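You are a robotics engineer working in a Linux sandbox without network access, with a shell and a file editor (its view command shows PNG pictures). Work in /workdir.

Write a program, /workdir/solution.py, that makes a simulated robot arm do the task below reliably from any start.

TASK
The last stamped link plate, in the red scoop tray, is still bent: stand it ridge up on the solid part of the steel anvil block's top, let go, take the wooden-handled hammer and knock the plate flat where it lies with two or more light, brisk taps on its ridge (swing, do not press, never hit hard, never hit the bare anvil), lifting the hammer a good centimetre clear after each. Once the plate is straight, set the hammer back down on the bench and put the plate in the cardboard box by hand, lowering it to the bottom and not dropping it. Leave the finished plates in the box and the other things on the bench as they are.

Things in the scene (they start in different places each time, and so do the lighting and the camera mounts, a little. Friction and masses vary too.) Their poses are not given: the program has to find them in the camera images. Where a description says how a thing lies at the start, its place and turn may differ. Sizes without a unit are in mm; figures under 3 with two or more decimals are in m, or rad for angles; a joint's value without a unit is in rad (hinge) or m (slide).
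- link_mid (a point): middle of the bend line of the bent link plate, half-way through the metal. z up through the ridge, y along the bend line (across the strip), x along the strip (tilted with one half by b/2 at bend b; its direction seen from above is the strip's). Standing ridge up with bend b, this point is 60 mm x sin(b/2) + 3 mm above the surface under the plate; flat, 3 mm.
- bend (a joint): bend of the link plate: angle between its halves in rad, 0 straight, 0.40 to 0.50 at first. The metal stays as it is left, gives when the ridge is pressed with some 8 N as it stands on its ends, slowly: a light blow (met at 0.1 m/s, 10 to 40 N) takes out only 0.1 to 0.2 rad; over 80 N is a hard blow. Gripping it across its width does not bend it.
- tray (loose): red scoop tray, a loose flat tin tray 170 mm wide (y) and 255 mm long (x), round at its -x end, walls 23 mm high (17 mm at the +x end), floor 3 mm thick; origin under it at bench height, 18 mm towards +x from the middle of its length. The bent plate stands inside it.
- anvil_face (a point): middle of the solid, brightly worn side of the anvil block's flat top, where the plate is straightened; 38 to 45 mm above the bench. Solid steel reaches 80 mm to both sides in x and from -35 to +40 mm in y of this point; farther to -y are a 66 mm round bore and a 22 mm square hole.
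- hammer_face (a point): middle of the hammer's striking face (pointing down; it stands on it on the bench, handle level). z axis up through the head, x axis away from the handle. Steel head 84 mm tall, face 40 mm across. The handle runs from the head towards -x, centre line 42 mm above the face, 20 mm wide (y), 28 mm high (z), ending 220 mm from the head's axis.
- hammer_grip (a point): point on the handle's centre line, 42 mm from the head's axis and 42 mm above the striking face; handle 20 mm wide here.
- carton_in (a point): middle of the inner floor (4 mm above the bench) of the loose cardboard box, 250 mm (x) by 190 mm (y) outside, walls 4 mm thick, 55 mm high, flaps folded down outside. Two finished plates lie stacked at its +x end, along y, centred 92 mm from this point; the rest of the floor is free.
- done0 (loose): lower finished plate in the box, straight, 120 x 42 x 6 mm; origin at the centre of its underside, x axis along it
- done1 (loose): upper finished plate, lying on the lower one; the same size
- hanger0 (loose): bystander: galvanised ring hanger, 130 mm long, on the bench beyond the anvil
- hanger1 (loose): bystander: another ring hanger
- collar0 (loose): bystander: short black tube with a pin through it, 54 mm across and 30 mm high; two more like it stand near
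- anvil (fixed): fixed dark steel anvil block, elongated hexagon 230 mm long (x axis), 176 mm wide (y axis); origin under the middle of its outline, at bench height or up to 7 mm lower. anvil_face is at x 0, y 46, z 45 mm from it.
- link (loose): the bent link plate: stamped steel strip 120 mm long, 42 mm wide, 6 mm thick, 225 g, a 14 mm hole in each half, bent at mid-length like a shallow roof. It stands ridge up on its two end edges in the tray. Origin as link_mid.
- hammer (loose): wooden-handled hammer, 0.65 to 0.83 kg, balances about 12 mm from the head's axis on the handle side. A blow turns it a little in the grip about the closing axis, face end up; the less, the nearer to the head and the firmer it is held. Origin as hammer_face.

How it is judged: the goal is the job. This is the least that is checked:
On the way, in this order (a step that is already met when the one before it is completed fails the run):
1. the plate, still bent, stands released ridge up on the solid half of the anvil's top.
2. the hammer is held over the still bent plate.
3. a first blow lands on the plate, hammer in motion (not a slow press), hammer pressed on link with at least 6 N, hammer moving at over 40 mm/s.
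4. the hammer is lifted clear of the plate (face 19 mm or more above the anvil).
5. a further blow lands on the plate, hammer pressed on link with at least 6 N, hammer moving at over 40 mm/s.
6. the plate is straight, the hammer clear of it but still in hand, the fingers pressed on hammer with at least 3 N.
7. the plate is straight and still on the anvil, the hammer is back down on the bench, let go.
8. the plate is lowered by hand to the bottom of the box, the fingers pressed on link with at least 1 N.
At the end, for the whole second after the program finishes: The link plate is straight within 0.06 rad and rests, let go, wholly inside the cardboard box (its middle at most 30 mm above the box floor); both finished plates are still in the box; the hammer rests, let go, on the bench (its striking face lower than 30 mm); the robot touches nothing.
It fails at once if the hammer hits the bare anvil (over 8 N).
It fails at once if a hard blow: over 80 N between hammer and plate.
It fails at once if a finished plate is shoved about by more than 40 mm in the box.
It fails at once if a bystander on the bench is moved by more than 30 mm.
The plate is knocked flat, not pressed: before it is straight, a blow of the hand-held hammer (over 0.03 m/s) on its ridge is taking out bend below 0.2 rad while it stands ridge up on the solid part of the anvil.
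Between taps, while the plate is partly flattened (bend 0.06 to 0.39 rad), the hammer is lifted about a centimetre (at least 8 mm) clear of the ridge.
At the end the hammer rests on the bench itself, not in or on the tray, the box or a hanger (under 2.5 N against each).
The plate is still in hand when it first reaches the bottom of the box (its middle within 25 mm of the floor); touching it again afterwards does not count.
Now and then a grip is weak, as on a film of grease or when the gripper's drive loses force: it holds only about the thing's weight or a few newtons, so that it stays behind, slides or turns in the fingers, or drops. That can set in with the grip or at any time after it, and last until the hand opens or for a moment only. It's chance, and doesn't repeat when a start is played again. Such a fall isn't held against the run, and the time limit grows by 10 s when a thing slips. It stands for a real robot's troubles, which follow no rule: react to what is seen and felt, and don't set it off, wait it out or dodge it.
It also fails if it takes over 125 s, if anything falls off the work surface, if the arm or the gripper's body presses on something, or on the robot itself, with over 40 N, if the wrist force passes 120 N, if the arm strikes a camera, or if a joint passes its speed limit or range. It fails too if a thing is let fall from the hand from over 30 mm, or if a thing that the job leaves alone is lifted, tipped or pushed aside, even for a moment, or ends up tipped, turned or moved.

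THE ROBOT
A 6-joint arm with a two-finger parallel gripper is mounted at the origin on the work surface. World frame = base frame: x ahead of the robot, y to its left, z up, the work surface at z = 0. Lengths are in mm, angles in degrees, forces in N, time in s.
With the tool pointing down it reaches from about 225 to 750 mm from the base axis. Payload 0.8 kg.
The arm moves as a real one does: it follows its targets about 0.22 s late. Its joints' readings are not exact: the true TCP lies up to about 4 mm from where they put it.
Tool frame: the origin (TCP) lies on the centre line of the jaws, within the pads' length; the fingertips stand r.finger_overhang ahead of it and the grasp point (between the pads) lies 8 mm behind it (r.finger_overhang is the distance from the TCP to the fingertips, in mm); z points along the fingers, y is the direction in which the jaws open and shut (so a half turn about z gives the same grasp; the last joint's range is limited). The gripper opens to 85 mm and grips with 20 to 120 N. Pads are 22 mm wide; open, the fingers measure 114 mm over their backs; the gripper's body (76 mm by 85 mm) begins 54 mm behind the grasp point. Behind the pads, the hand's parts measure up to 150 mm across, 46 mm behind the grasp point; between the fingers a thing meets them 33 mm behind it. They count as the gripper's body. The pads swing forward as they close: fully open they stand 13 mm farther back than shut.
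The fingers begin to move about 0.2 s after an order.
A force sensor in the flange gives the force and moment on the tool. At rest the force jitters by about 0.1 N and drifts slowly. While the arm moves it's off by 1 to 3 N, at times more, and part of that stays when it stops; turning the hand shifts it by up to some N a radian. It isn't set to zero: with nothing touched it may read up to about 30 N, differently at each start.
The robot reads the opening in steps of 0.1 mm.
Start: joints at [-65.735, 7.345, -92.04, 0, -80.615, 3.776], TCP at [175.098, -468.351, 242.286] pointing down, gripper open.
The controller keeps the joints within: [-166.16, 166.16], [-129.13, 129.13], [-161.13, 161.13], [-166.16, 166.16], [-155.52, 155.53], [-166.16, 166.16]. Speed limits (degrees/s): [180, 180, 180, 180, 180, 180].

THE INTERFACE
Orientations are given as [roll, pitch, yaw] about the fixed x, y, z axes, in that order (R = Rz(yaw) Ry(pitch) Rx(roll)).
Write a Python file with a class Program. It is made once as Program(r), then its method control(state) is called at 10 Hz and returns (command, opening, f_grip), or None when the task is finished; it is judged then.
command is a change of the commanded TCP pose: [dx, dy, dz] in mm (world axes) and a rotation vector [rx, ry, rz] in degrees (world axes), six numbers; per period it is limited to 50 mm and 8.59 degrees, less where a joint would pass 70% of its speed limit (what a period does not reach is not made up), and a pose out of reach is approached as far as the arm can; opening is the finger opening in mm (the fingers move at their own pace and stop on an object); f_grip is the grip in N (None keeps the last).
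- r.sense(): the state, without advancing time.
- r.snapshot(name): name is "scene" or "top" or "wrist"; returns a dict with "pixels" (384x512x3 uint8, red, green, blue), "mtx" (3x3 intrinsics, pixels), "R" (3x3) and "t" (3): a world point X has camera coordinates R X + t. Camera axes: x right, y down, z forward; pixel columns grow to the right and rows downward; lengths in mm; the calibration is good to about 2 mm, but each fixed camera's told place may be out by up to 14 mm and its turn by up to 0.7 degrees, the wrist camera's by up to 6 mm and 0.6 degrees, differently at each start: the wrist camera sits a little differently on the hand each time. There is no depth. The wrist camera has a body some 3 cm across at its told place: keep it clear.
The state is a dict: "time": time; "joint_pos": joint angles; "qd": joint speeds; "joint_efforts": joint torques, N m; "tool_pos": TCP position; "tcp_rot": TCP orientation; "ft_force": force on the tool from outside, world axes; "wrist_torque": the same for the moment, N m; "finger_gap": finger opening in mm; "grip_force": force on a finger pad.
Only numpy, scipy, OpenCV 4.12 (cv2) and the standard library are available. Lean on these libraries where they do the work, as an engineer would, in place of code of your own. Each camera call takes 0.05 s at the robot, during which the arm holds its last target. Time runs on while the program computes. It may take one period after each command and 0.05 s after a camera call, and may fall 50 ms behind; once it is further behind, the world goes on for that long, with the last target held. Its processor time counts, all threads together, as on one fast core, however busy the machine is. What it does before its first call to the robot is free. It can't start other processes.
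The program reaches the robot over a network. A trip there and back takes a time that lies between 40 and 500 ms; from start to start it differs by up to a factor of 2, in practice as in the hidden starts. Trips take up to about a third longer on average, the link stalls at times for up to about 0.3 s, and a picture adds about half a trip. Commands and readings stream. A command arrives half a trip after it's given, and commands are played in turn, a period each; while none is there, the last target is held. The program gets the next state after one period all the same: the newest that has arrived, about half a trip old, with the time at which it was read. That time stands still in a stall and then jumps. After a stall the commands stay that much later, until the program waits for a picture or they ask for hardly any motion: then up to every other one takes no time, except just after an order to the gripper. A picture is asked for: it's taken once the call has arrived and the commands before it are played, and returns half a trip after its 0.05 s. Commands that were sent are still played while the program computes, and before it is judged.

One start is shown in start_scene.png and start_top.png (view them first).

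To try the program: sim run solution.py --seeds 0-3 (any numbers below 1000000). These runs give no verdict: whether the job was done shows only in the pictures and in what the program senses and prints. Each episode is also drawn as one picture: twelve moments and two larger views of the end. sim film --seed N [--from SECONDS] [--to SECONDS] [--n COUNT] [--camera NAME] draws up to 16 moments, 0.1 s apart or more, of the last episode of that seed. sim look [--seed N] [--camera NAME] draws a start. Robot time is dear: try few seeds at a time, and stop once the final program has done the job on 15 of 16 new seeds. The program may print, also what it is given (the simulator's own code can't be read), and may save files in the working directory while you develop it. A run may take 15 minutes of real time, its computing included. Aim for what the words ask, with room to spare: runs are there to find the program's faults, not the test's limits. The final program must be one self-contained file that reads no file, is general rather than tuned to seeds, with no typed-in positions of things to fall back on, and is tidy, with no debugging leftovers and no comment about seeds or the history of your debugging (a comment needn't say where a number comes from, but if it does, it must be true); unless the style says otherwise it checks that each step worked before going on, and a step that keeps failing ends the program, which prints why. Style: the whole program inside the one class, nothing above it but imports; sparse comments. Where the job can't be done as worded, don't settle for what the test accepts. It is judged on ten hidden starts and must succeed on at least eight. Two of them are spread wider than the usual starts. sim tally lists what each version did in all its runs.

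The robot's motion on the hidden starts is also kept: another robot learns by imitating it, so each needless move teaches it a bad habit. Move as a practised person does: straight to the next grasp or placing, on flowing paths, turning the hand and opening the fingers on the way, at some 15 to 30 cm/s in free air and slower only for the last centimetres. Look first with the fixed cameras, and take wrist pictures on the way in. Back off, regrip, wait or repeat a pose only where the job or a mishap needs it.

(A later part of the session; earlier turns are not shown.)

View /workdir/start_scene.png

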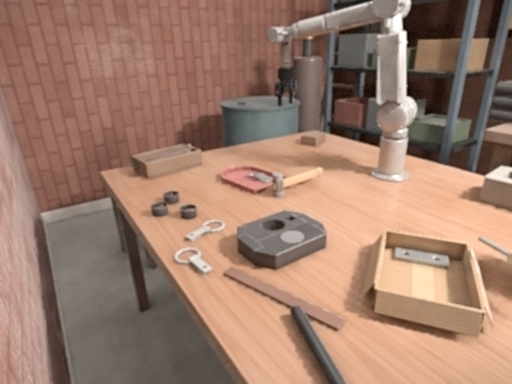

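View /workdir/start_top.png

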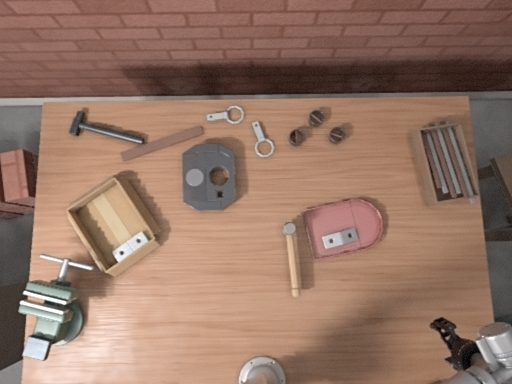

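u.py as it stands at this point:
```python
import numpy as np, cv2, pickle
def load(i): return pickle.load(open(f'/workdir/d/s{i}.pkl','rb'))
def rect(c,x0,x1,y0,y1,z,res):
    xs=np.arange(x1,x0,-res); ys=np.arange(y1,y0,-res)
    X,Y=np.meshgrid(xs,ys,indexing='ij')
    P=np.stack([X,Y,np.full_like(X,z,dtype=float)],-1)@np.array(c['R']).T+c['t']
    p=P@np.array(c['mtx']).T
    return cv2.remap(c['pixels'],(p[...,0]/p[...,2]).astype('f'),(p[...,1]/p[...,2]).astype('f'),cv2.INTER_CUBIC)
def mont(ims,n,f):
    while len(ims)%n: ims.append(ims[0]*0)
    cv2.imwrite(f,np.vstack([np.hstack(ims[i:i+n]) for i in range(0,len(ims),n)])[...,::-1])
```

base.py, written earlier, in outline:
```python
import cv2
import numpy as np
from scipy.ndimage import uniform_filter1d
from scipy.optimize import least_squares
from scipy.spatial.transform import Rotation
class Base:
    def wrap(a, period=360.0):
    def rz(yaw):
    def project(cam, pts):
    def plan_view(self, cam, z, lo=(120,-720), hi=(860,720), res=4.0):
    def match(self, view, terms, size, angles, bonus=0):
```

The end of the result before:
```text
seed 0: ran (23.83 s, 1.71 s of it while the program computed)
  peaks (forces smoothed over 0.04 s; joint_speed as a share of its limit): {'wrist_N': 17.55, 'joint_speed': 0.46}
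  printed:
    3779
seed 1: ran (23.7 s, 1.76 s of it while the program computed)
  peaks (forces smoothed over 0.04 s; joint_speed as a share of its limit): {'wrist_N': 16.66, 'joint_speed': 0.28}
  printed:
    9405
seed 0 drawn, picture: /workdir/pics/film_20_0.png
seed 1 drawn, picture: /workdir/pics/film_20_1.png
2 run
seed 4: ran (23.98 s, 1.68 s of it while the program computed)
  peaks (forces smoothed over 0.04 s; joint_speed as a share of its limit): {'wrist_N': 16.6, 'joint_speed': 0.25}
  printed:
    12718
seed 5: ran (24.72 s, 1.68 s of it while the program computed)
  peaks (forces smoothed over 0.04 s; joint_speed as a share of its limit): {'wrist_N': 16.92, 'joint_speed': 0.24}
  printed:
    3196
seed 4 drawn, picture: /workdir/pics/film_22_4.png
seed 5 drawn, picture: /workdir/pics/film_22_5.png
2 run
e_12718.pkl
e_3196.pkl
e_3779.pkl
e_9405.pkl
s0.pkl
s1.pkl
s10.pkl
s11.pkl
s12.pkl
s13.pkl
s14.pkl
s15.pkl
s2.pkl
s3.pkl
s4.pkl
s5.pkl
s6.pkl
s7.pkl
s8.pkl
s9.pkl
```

```bash
cd /workdir; python3 -c "
from u import *
np.set_printoptions(precision=2,suppress=True,linewidth=200)
ims=[]
for k in (3779,9405,12718,3196):
    log,pics=pickle.load(open(f'd/e_{k}.pkl','rb'))
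    P={p[0]:p for p in pics}
    ims+=[P[t][1]['pixels'] for t in('plate2','anvil','anvil2','hammer')]
    if k==3779:
        for st,c in log: print(round(st['time'],2),c,st['tool_pos'],st['ft_force'],round(st['finger_gap'],1)) if st['time']<6 or 11<st['time']<13 or 15.5<st['time']<20 else 0
mont(ims,4,'m0.png')
"
```

View /workdir/m0.png

```text
0.0 [ 175.13 -468.34  242.27  -69.5 ] [ 175.13 -468.34  242.27] [  3.35   6.13 -10.26] 85.4
2.41 [ 176.86 -462.39  241.45  -69.63] [ 175.14 -468.34  242.3 ] [  3.51   6.08 -10.36] 85.4
2.48 [ 180.33 -450.49  239.82  -69.88] [ 175.13 -468.34  242.28] [  3.41   6.01 -10.45] 85.4
2.6 [ 185.53 -432.64  237.37  -70.26] [ 175.13 -468.34  242.28] [  3.41   6.16 -10.18] 85.4
2.69 [ 192.46 -408.85  234.11  -70.76] [ 175.16 -468.32  242.49] [  3.15   5.83 -10.51] 85.2
2.81 [ 199.39 -385.05  230.85  -71.27] [ 175.8  -466.05  242.64] [  3.1    5.65 -10.47] 85.0
2.89 [ 206.32 -361.25  227.58  -71.78] [ 177.   -461.85  241.79] [  3.07   4.96 -10.07] 85.0
2.99 [ 213.25 -337.45  224.32  -72.28] [ 179.91 -452.1   240.2 ] [  2.74   4.76 -10.42] 85.0
3.08 [ 220.18 -313.66  221.05  -72.79] [ 183.72 -439.74  238.59] [ 3.13  6.1  -9.91] 85.0
3.21 [ 227.11 -289.86  217.79  -73.29] [ 191.8  -413.57  235.38] [  2.89   5.09 -10.42] 85.0
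3.31 [ 234.04 -266.06  214.53  -73.8 ] [ 198.55 -391.27  232.57] [  3.95   4.93 -10.7 ] 85.0
3.4 [ 240.98 -242.27  211.26  -74.31] [ 204.91 -369.99  229.76] [ 2.58  5.45 -9.86] 85.0
3.5 [ 247.91 -218.47  208.    -74.81] [ 211.88 -346.46  226.57] [  3.93   6.33 -10.99] 85.0
3.58 [ 254.84 -194.67  204.73  -75.32] [ 217.71 -326.71  223.86] [  3.5    5.7  -10.36] 85.0
3.7 [ 261.77 -170.87  201.47  -75.82] [ 225.82 -298.98  220.  ] [  3.5    5.41 -10.11] 85.0
3.8 [ 268.7  -147.08  198.21  -76.33] [ 232.82 -275.23  216.69] [ 3.81  5.38 -9.82] 85.0
3.9 [ 275.63 -123.28  194.94  -76.84] [ 239.9  -251.56  213.34] [  3.69   5.37 -11.23] 85.0
3.98 [282.56 -99.48 191.68 -77.34] [ 245.27 -233.84  210.85] [  3.48   5.61 -10.49] 85.0
4.11 [289.49 -75.69 188.41 -77.85] [ 254.61 -202.22  206.38] [ 4.21  5.45 -9.89] 85.0
4.2 [296.42 -51.89 185.15 -78.35] [ 260.92 -180.44  203.31] [ 4.32  5.17 -9.54] 85.0
4.29 [303.35 -28.09 181.89 -78.86] [ 267.01 -158.56  200.28] [  3.45   5.87 -10.27] 85.0
4.38 [310.29  -4.29 178.62 -79.36] [ 272.68 -138.78  197.49] [  3.12   6.67 -10.14] 85.0
4.51 [317.22  19.5  175.36 -79.87] [ 281.92 -107.26  193.08] [  4.05   5.67 -10.73] 85.0
4.6 [324.15  43.3  172.09 -80.38] [288.26 -85.57 190.11] [  4.28   6.14 -10.48] 85.0
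4.7 [331.08  67.1  168.83 -80.88] [295.25 -61.93 187.26] [ 3.58  4.96 -9.84] 85.0
4.81 [338.01  90.89 165.57 -81.39] [302.26 -36.26 183.29] [  3.77   4.91 -10.56] 85.0
4.9 [344.94 114.69 162.3  -81.89] [308.14 -14.63 179.91] [  4.36   5.05 -10.15] 85.0
4.99 [351.87 138.49 159.04 -82.4 ] [314.45   7.03 177.01] [  4.97   5.71 -10.21] 85.0
5.11 [358.8  162.29 155.77 -82.91] [322.49  34.67 173.37] [  3.08   5.44 -11.2 ] 85.0
5.19 [365.73 186.08 152.51 -83.41] [328.18  54.39 170.72] [  3.84   4.2  -10.52] 85.0
5.3 [372.67 209.88 149.24 -83.92] [335.62  80.09 167.33] [  4.98   5.37 -11.03] 85.0
5.39 [379.6  233.68 145.98 -84.42] [341.91 101.85 164.48] [  3.99   6.05 -11.15] 85.0
5.5 [386.53 257.48 142.72 -84.93] [349.34 127.6  161.08] [  3.52   5.05 -10.43] 85.0
5.61 [393.46 281.27 139.45 -85.44] [356.78 153.35 157.67] [  4.35   5.93 -10.08] 85.0
5.69 [400.39 305.07 136.19 -85.94] [362.49 173.19 155.04] [ 4.61  5.57 -9.43] 85.0
5.8 [407.32 328.87 132.92 -86.45] [369.96 198.96 151.63] [  4.64   5.37 -10.17] 85.0
5.9 [414.25 352.66 129.66 -86.95] [376.85 222.8  148.45] [ 4.11  4.07 -9.47] 85.0
11.07 [500.   231.35 118.92   0.  ] [499.88 255.78 159.82] [ -2.57   4.34 -10.25] 85.0
11.18 [500.   227.07 111.78   0.  ] [499.84 254.39 157.74] [ -3.32   4.03 -10.31] 85.0
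11.28 [500. 226. 110.  -0.] [500.17 251.48 153.04] [-3.49  3.97 -9.69] 85.0
11.38 [500. 226. 110.  -0.] [500.28 246.3  144.45] [-2.65  3.42 -9.74] 85.0
11.45 [500. 226. 110.  -0.] [500.2  241.36 136.07] [ -2.62   3.38 -10.89] 85.0
11.57 [500. 226. 110.  -0.] [499.92 233.88 123.52] [ -2.85   3.77 -10.8 ] 85.0
11.67 [500. 226. 110.  -0.] [499.81 229.54 116.37] [ -2.72   3.12 -10.3 ] 85.0
11.77 [500. 226. 110.  -0.] [499.95 227.46 112.88] [ -2.74   3.33 -10.33] 85.0
11.87 [500. 226. 110.  -0.] [500.07 226.75 111.47] [ -2.87   3.62 -10.37] 85.0
12.32 [500.   229.47 104.8   -0.  ] [500.   226.09 110.13] [ -2.61   4.   -10.28] 85.0
12.43 [500.  236.4  94.4  -0. ] [500.   226.05 110.1 ] [ -2.69   4.01 -10.25] 85.0
12.53 [500.   243.9   83.15  -0.  ] [499.97 226.   110.03] [ -2.47   4.07 -10.15] 85.0
12.62 [500.  251.4  71.9  -0. ] [500.03 226.02 109.91] [ -2.54   3.9  -10.11] 84.5
12.72 [500.   255.43  65.85  -0.  ] [500.39 226.67 108.32] [ -2.74   3.36 -10.04] 72.8
12.81 [500. 256.  65.  -0.] [500.49 229.64 103.6 ] [-2.59  3.74 -9.7 ] 59.8
12.93 [500. 256.  65.  -0.] [499.89 236.62  92.46] [ -2.67   3.13 -10.1 ] 42.4
15.59 [500. 256.  59.  -0.] [499.99 256.01  61.11] [ -2.81   3.15 -10.05] 42.0
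15.68 [500.  256.   58.6  -0. ] [499.99 256.01  60.73] [ -2.11   3.53 -10.24] 42.0
15.79 [500.  256.   58.2  -0. ] [499.97 255.97  60.26] [ -2.23   3.77 -10.39] 42.0
15.88 [500.  256.   57.8  -0. ] [499.97 256.    59.91] [ -2.52   3.68 -10.26] 42.0
15.99 [500.  256.   57.4  -0. ] [499.97 255.98  59.46] [ -2.85   3.88 -10.09] 42.0
16.06 [500. 256.  57.  -0.] [499.96 256.    59.2 ] [ -2.46   3.77 -10.18] 42.0
16.18 [500.  256.   56.6  -0. ] [499.97 255.98  58.71] [ -2.74   3.69 -10.15] 42.0
16.29 [500.  256.   56.2  -0. ] [499.97 255.99  58.27] [ -2.8    3.7  -10.01] 42.0
16.38 [500.  256.   55.8  -0. ] [499.98 256.    57.94] [ -3.13   3.52 -10.06] 42.0
16.47 [500.  256.   55.4  -0. ] [499.97 255.98  57.57] [ -2.9    3.66 -10.02] 42.0
16.57 [500. 256.  55.  -0.] [499.97 255.99  57.18] [ -2.49   3.95 -10.09] 42.0
16.68 [500.  256.   54.6  -0. ] [499.97 255.99  56.71] [ -2.93   3.95 -10.29] 42.0
16.77 [500.  256.   54.2  -0. ] [499.96 255.99  56.34] [ -2.77   3.87 -10.21] 42.0
16.88 [500.  256.   53.8  -0. ] [499.96 255.98  55.9 ] [ -2.35   3.62 -10.08] 42.0
16.97 [500.  256.   53.4  -0. ] [499.99 255.99  55.59] [ -2.76   3.34 -10.31] 42.0
17.07 [500. 256.  53.  -0.] [499.96 255.98  55.16] [ -2.54   3.44 -10.03] 42.0
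17.18 [500.  256.   52.6  -0. ] [499.97 255.98  54.73] [-2.64  3.69 -9.96] 42.0
17.28 [500.  256.   52.2  -0. ] [499.97 256.    54.36] [-3.35  3.38 -7.79] 42.0
17.37 [500.  256.   51.8  -0. ] [500.   255.99  54.35] [-3.74  3.07 -6.83] 42.0
17.47 [500.  256.   51.8  -0. ] [500.   256.    54.35] [-5.03  2.32 -3.01] 42.0
17.58 [500.  256.   51.8  -0. ] [500.   256.    54.31] [-6.22  2.18 -0.46] 42.0
17.68 [500.  256.   51.8  -0. ] [500.01 256.01  54.31] [-6.94  1.59  1.49] 42.0
17.77 [500.  256.   51.8  -0. ] [500.   256.    54.28] [-7.68  1.43  3.87] 42.0
17.84 [500.  256.   51.8  -0. ] [500.01 256.02  54.28] [-8.25  1.32  4.75] 42.0
17.98 [500.  256.   51.8  -0. ] [500.02 256.02  54.28] [-8.68  1.03  5.51] 42.0
18.07 [500.  256.   51.8  -0. ] [500.02 256.03  54.27] [-8.66  0.94  5.89] 42.0
18.18 [500.  256.   51.8  -0. ] [500.01 256.03  54.26] [-8.63  0.98  5.81] 42.0
18.29 [500.  256.   51.8  -0. ] [500.02 256.02  54.28] [-8.78  0.97  5.91] 42.0
18.74 [500.   256.    58.05  -0.  ] [500.03 256.02  54.27] [-8.86  0.83  6.01] 42.0
18.82 [500.   256.    70.55  -0.  ] [500.02 256.02  54.27] [-8.75  0.73  5.94] 42.0
18.94 [500.  256.   89.3  -0. ] [500.   256.02  54.27] [-8.76  0.67  6.08] 42.0
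19.04 [500.   256.   113.85  -0.  ] [500.1  256.07  54.14] [-2.66  3.23 -6.14] 43.4
19.14 [500.   256.   132.15  -0.  ] [500.13 256.11  53.99] [ -2.8    3.4  -10.69] 57.7
19.24 [500.  256.  144.2  -0. ] [498.58 255.2   57.88] [ -3.62   3.81 -11.17] 71.9
19.35 [500. 256. 150.  -0.] [499.09 255.48  70.77] [ -2.82   3.09 -12.45] 84.6
19.43 [500. 256. 150.  -0.] [499.7  255.83  83.95] [ -2.58   3.84 -11.38] 85.0
19.54 [500. 256. 150.  -0.] [500.32 256.21 106.75] [ -2.58   3.47 -10.26] 85.0
19.62 [500.6  249.79 149.64  -0.05] [500.57 256.36 121.56] [ -2.73   4.18 -10.29] 85.0
19.73 [501.81 237.37 148.93  -0.16] [500.6  256.37 136.16] [-2.96  3.88 -9.91] 85.0
19.84 [503.63 218.74 147.87  -0.32] [500.41 256.25 144.17] [ -2.97   3.57 -10.82] 85.0
19.94 [506.05 193.89 146.45  -0.53] [500.03 256.01 147.09] [ -2.73   3.7  -10.48] 85.0
```

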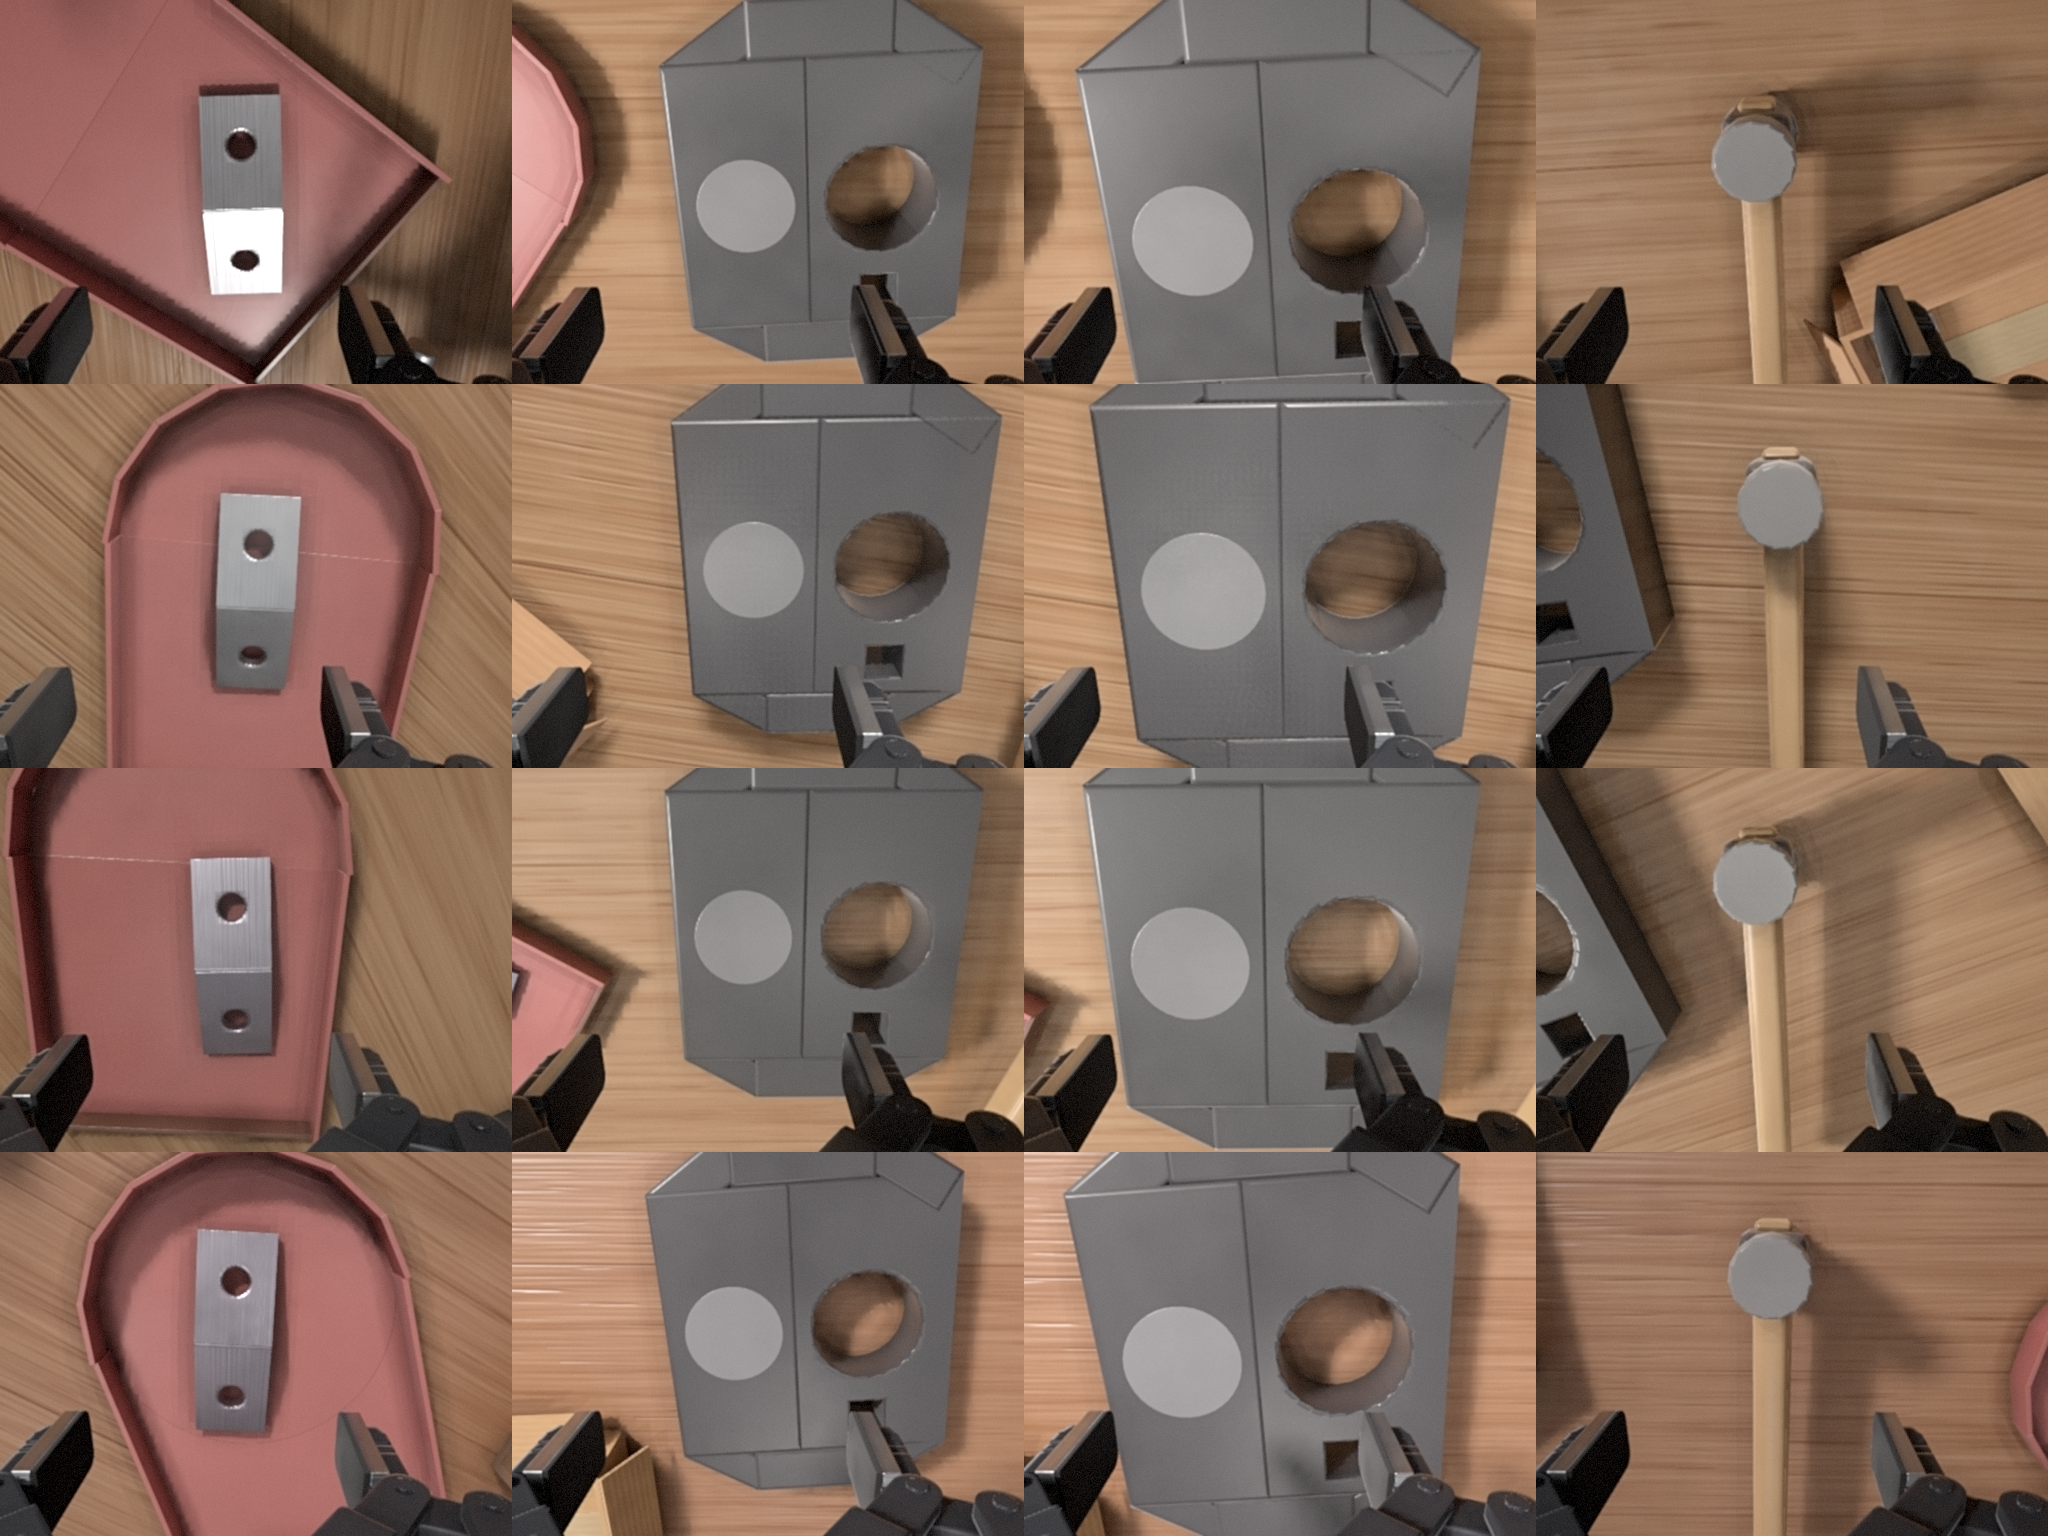

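```bash
cd /workdir; cat > vis.py <<'E'
from base import *
from scipy.ndimage import map_coordinates
class Vis(Base):
    @staticmethod
    def line(a, b, n):
        a, b = np.array(a, float), np.array(b, float)
        p = a + (b - a) * ((np.arange(n) + 0.5) / n)[:, None]
        return np.stack([p, p + (b - a) / np.linalg.norm(b - a)], 1)
    @staticmethod
    def circle(x, y, z, r, n):
        a = np.linspace(0, 2 * np.pi, n, endpoint=False)[:, None] + [0, 0.001]
        return np.stack([x + r * np.cos(a), y + r * np.sin(a), z + 0 * a], -1)
    def normals(self, cam, edges):
        uv = self.project(cam, edges)
        t = uv[..., 1, :] - uv[..., 0, :]
        t /= np.linalg.norm(t, axis=-1, keepdims=True)
        return uv[..., 0, :], t[..., ::-1] * [1, -1]
    def fit(self, cam, model, guess, spread, reaches=(6,3,2,2), hidden=None):
        image = cv2.GaussianBlur(np.log(cam["pixels"].astype(np.float32) + 25), (0, 0), 0.7)
        guess = p = np.array(guess, float)
        for reach in reaches:
            uv, n = self.normals(cam, model(p))
            s = np.arange(-reach - 1.5, reach + 1.6, 0.5)
            prof=0
            for k in (-1.5,0,1.5):
                at = (uv[:, None] + n[:, None] * s[:, None] + k*n[:,None,::-1]*[1,-1]).astype(np.float32)
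                prof = prof+cv2.remap(image, at[..., 0], at[..., 1], cv2.INTER_CUBIC, borderMode=cv2.BORDER_REPLICATE)/3
            g = np.linalg.norm(prof[:, 2:] - prof[:, :-2], axis=2); s = s[1:-1]
            peak = (g[:, 1:-1] >= g[:, :-2]) & (g[:, 1:-1] > g[:, 2:])
            w = peak * np.minimum(g[:, 1:-1],.3) * np.exp(-0.5 * (s[1:-1] / reach) ** 2)
            j = w.argmax(1) + 1; i = np.arange(len(j))
            a, b, c = g[i, j - 1], g[i, j], g[i, j + 1]
            off = s[j] + 0.25 * (c - a) / np.maximum(2 * b - a - c, 1e-6)
            seen = (uv > 3).all(1) & (uv < [508, 380]).all(1)
            if hidden is not None: seen &= ~hidden[np.clip(uv[:,1],0,383).astype(int),np.clip(uv[:,0],0,511).astype(int)]
            ok = seen & (w.max(1) > 0.025)
            target = uv + n * off[:, None]
            def res(q):
                e = ((self.project(cam, model(q)[:, 0]) - target) * n).sum(1)[ok]
                return np.r_[e, 0.5*(q - guess) / spread]
            sol = least_squares(res, p, loss="soft_l1" if reach>3 else "cauchy", f_scale=reach / 4, x_scale=np.array(spread,float), max_nfev=12)
            p = sol.x
        e=res(p)[:ok.sum()]
        self.dbg=(target[ok],e,self.project(cam,model(p)[:,0]))
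        return p, (abs(e) < 1).sum() / max(seen.sum(), 20)
    def pads(self, zt=-2, w=7, gap=42.7,x=11):
        return np.concatenate([e for s in (-1, 1) for e in (
            self.line([x, s*(gap+1), zt], [x, s*(gap+w-1), zt], 8),
            self.line([8, s*gap, zt], [-8, s*gap, zt], 12),
            self.line([-x, s*gap, zt-4], [-x, s*gap, zt-20], 10),
            self.line([x, s*(gap+w), zt-1], [x, s*(gap+w), zt-7], 5))])
    def plate(self, p, hx=30):
        half = np.concatenate([self.line([2,21,3],[58,21,3],16), self.line([2,-21,3],[58,-21,3],16), self.line([60,-19,3],[60,19,3],12), self.circle(hx,0,3,7,16)])
        half = half @ Rotation.from_euler('y', p[4]/2).as_matrix().T
        return np.concatenate([half, half*[-1,1,1]]) @ self.rz(p[3]).T + p[:3]
E
cat > t3.py <<'E'
from u import *
from vis import *
np.set_printoptions(precision=2,suppress=True,linewidth=200)
V=Vis()
def toolcam(c,st):
    Rt=Rotation.from_euler('xyz',st['tcp_rot'],degrees=True).as_matrix()
    return dict(c,R=c['R']@Rt,t=c['t']+c['R']@st['tool_pos'])
def calib(c,**k):
    E=V.pads(**k)
    L=cv2.GaussianBlur(np.log(c['pixels'].astype('f')+25),(0,0),1.5)
    gx,gy=cv2.Sobel(L,-1,1,0)/8,cv2.Sobel(L,-1,0,1)/8
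    G=np.mgrid[-8:8.1:.8,-8:8.1:.8,-8:8.1:2].reshape(3,-1).T
    uv,n=V.normals(c,E+G[:,None,None]); uv=uv.astype('f')
    S=lambda g:cv2.remap(g,uv[...,0],uv[...,1],1)
    sc=np.minimum(np.linalg.norm(S(gx)*n[...,:1]+S(gy)*n[...,1:],axis=2),.08).mean(1)
    return V.fit(c,lambda p:E+p,G[sc.argmax()],[4,4,4],(3,2,2))
def draw(c,s=2):
    im=cv2.resize((255*(c['pixels']/255)**.7).astype('u1'),None,fx=s,fy=s,interpolation=cv2.INTER_CUBIC)
    for q in V.dbg[2]: cv2.circle(im,tuple(((q+.5)*s-.5).round().astype(int)),1,(0,255,0),-1)
    for q in V.dbg[0]: cv2.circle(im,tuple(((q+.5)*s-.5).round().astype(int)),0,(255,0,0),-1)
    return im
if __name__=='__main__':
  ims=[];A=[]
  for i in range(16):
    d=load(i);c=toolcam(d['wrist'],d['state'])
    p,q=calib(c);print(i,p,round(q,2),V.dbg[1].std());A.append(p)
    ims.append(draw(c,2)[480:,:800])
  print(np.mean(A,0),np.std(A,0))
  mont(ims[:10],2,'m0.png')
E
python3 t3.py
```

View /workdir/m0.png

```text
0 [-4.7   2.52 -5.11] 0.62 1.2683662084603027
1 [-4.44 -3.35 -3.74] 0.66 0.9979248622621328
2 [-6.45  1.47 -1.74] 0.61 1.0611484912751488
3 [-1.59  0.86 -5.42] 0.76 0.957372561747683
4 [-0.98  0.7   1.92] 0.57 1.3107584429901615
5 [2.11 2.1  0.2 ] 0.61 1.1661330447211826
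6 [-2.29  2.39 -7.01] 0.74 0.811929589492935
7 [-2.33 -0.98 -3.97] 0.61 1.1859398520037499
8 [-3.47 -1.49 -3.51] 0.59 1.0927483654455106
9 [-2.14  3.06 -4.04] 0.71 1.1000951117853819
10 [-4.44 -3.62 -2.12] 0.73 0.88057580067228
11 [-6.93  2.37 -0.57] 0.61 0.9472274823563338
12 [ 1.12 -0.28 -8.19] 0.66 1.114717987074547
13 [-1.31  3.3  -6.43] 0.66 1.2534694887522302
14 [-4.66  2.02 -3.85] 0.71 1.0825125695402968
15 [-1.01 -4.75 -6.39] 0.74 1.0976932240927826
[-2.72  0.4  -3.75] [2.42 2.47 2.67]
```

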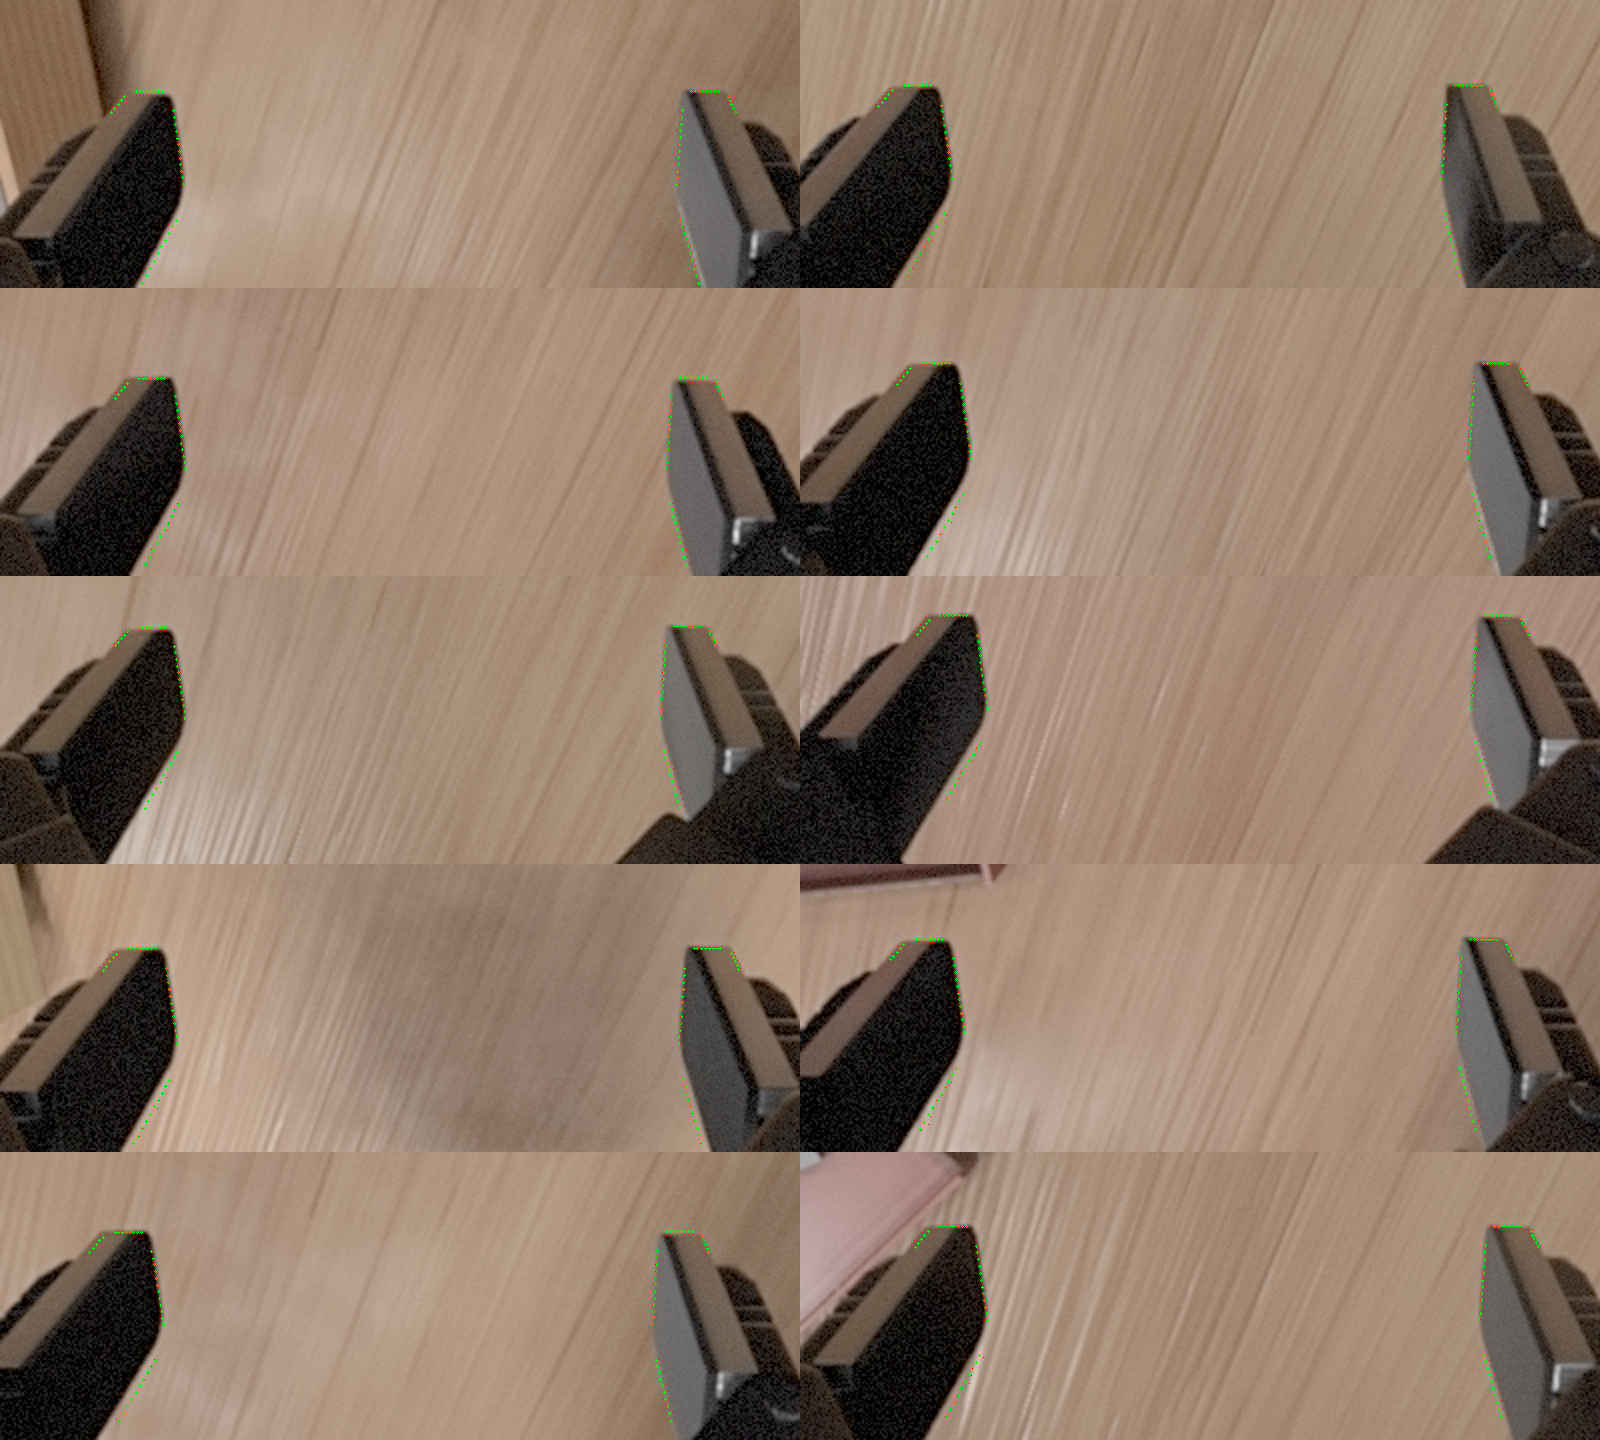

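```bash
cd /workdir; sed -i 's|np.log(cam\["pixels"\].astype(np.float32) + 25), (0, 0), 0.7|cam["pixels"].astype(np.float32)/110, (0, 0), 0.7|' vis.py
cat > t4.py <<'E'
from t3 import *
def anvil(p):
    g=p[4:] if len(p)>4 else [30,33,-80,0,42,-134]
    E=np.concatenate([V.circle(0,0,0,g[0],40),V.circle(g[3],g[2],0,g[1],40),V.line([-75,g[4],0],[75,g[4],0],30),V.line([-75,g[5],0],[75,g[5],0],30)])
    return E@V.rz(p[3]).T+p[:3]
def init(c,g,fn,R=30):
    L=cv2.GaussianBlur(np.log(c['pixels'].astype('f')+25),(0,0),2.5)
    gx,gy=cv2.Sobel(L,-1,1,0)/8,cv2.Sobel(L,-1,0,1)/8
    best=(0,)
    for a in np.arange(-6,7,2):
      for dz in (-4,0,4):
        q=np.array(g,float);q[3]+=a;q[2]+=dz;E=fn(q)
        G=np.mgrid[-R:R+.1:2,-R:R+.1:2,0:1].reshape(3,-1).T
        uv,n=V.normals(c,E+G[:,None,None]); uv=uv.astype('f')
        S=lambda g:cv2.remap(g,uv[...,0],uv[...,1],1)
        sc=np.minimum(np.linalg.norm(S(gx)*n[...,:1]+S(gy)*n[...,1:],axis=2),.05).mean(1)
        if sc.max()>best[0]: q[:3]+=G[sc.argmax()];best=(sc.max(),q)
    return best[1]
if __name__=='__main__':
  ims=[]
  for k in (3779,9405,12718,3196):
    log,pics=pickle.load(open(f'd/e_{k}.pkl','rb'));P={p[0]:p for p in pics}
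    d,_=calib(toolcam(*P['start'][1:3]));print(k,'pads',d,'touch tcp z',P['touch'][2]['tool_pos'][2],P['touch'][2]['finger_gap'])
    o=P['top'][2]; x,y,a=o['anvil'][1]
    for t in('anvil','anvil2','anvil3','touch'):
        c=P[t][1]
        g=init(c,[x,y,42,a],anvil)
        p,q=V.fit(c,anvil,g,[10,10,10,5]); print(t,p,round(q,2))
        p,q=V.fit(c,anvil,np.r_[p,30,33,-80,0,42,-134],[10,10,10,5,3,3,3,3,.001,.001],(6,4,3,2,2)); print('    ',p,round(q,2),V.dbg[1].std())
        if k==3779: ims.append(draw(c))
    x,y,a=o['plate'][1]
    for t in('plate','plate2'):
        c=P[t][1];g=init(c,[x,y,16,a,.45],V.plate)
        p,q=V.fit(c,lambda p:V.plate(p,p[5]),np.r_[g,30],[10,10,10,5,.2,3]); print(t,p,round(q,2),'floor',p[2]-3-60*np.sin(p[4]/2))
    if k in(3779,9405): ims.append(draw(c))
  mont(ims,2,'m0.png')
E
python3 t4.py
```

View /workdir/m0.png

```text
3779 pads [-4.81  2.55 -4.78] touch tcp z 54.27105952916143 42.01800000000001
anvil [487.75 251.31  44.97   2.78] 0.67
     [ 487.62  251.31   44.91    2.77   30.34   33.84  -81.12    0.5    42.   -134.  ] 0.76 0.9999443825337789
anvil2 [488.94 252.66  48.56   2.84] 0.7
     [ 488.93  252.67   48.54    2.84   30.01   33.29  -82.04    0.58   42.   -134.  ] 0.82 0.8486974582595437
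anvil3 [489.7  251.89  49.29   3.25] 0.7
     [ 488.09  252.43   46.74    2.09   30.42   33.59  -82.13    2.01   42.   -134.  ] 0.79 0.8739535420873364
touch [489.82 251.73  49.23   3.27] 0.71
     [ 487.91  252.43   46.57    2.12   30.47   33.72  -82.23    1.91   42.   -134.  ] 0.77 0.7956399945484104
plate [445.75 496.56  30.65 -88.62   0.55  33.38] 0.82 floor 11.38120557878273
plate2 [445.79 496.65  30.61 -88.61   0.55  33.82] 0.83 floor 11.298589827534869
9405 pads [-4.59 -3.34 -3.44] touch tcp z 56.950251467342774 42.01800000000001
anvil [631.48 202.98  49.95  10.8 ] 0.86
     [ 631.49  202.97   49.96   10.82   29.88   33.73  -82.12    0.55   42.   -134.  ] 0.92 0.5553981147343678
anvil2 [631.75 203.    50.05  10.82] 0.84
     [ 631.73  203.     50.07   10.81   29.91   33.58  -82.22    0.58   42.   -134.  ] 0.87 0.6246875343658286
anvil3 [632.   202.95  50.05  10.88] 0.73
     [ 632.12  202.94   50.29   10.82   29.9    33.95  -81.74    0.59   42.   -134.  ] 0.82 0.7806240252111838
touch [632.04 202.92  50.15  10.88] 0.77
     [ 632.09  202.94   50.24   10.82   29.95   33.98  -81.91    0.71   42.   -134.  ] 0.84 0.6494067883075388
plate [ 489.8  -381.88   28.04   43.23    0.53   33.07] 0.88 floor 9.312217744196474
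plate2 [ 489.85 -382.09   27.89   43.17    0.53   32.92] 0.88 floor 9.301578714747066
12718 pads [-1.08  0.73  2.21] touch tcp z 50.788419885974776 42.01800000000001
anvil [597.14 130.24  38.41   0.08] 0.78
     [ 597.27  130.37   38.75    0.21   29.83   33.83  -81.22    0.53   42.   -134.  ] 0.81 0.6838192507196339
anvil2 [597.43 130.25  38.56   0.43] 0.81
     [ 597.37  130.28   38.55    0.38   29.89   33.75  -81.55    0.34   42.   -134.  ] 0.9 0.7268558153294479
anvil3 [598.74 129.57  40.34   0.35] 0.7
     [ 596.25  130.74   35.16   -0.19   30.51   34.41  -83.63    1.3    42.   -134.  ] 0.77 0.7208874464084164
touch [598.83 129.49  40.14   0.38] 0.67
     [ 596.23  130.74   35.25   -0.2    30.56   34.35  -83.53    1.31   42.   -134.  ] 0.76 0.8169080217689874
plate [572.45 354.4   21.03  63.08   0.48  33.32] 0.83 floor 3.875277811720265
plate2 [572.36 354.14  19.47  63.08   0.36  31.72] 0.89 floor 5.716777732492405
3196 pads [ 2.96  1.73 -1.18] touch tcp z 50.53428951629992 42.01800000000001
anvil [649.86 138.3   40.22   3.88] 0.84
     [ 649.83  138.32   40.15    3.87   30.08   33.51  -81.99   -0.26   42.   -134.  ] 0.92 0.5086574662284524
anvil2 [650.16 138.35  40.03   3.9 ] 0.77
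     [ 650.09  138.39   40.01    3.87   30.13   33.41  -81.91   -0.16   42.   -134.  ] 0.89 0.6842435697490376
anvil3 [651.26 137.68  42.27   3.92] 0.66
     [ 649.26  138.98   38.61    4.03   30.39   33.68  -83.08   -0.04   42.   -134.  ] 0.81 0.6555515020271034
touch [650.8  137.92  41.27   4.09] 0.57
     [ 648.97  139.1    38.28    4.13   30.53   33.95  -82.93    0.6    42.   -134.  ] 0.74 0.9007461177201996
plate [ 559.96 -397.02   21.72   26.9     0.46   33.25] 0.84 floor 5.160468261713715
plate2 [ 559.91 -396.86   21.27   26.87    0.44   33.33] 0.85 floor 5.1039840487186865
```

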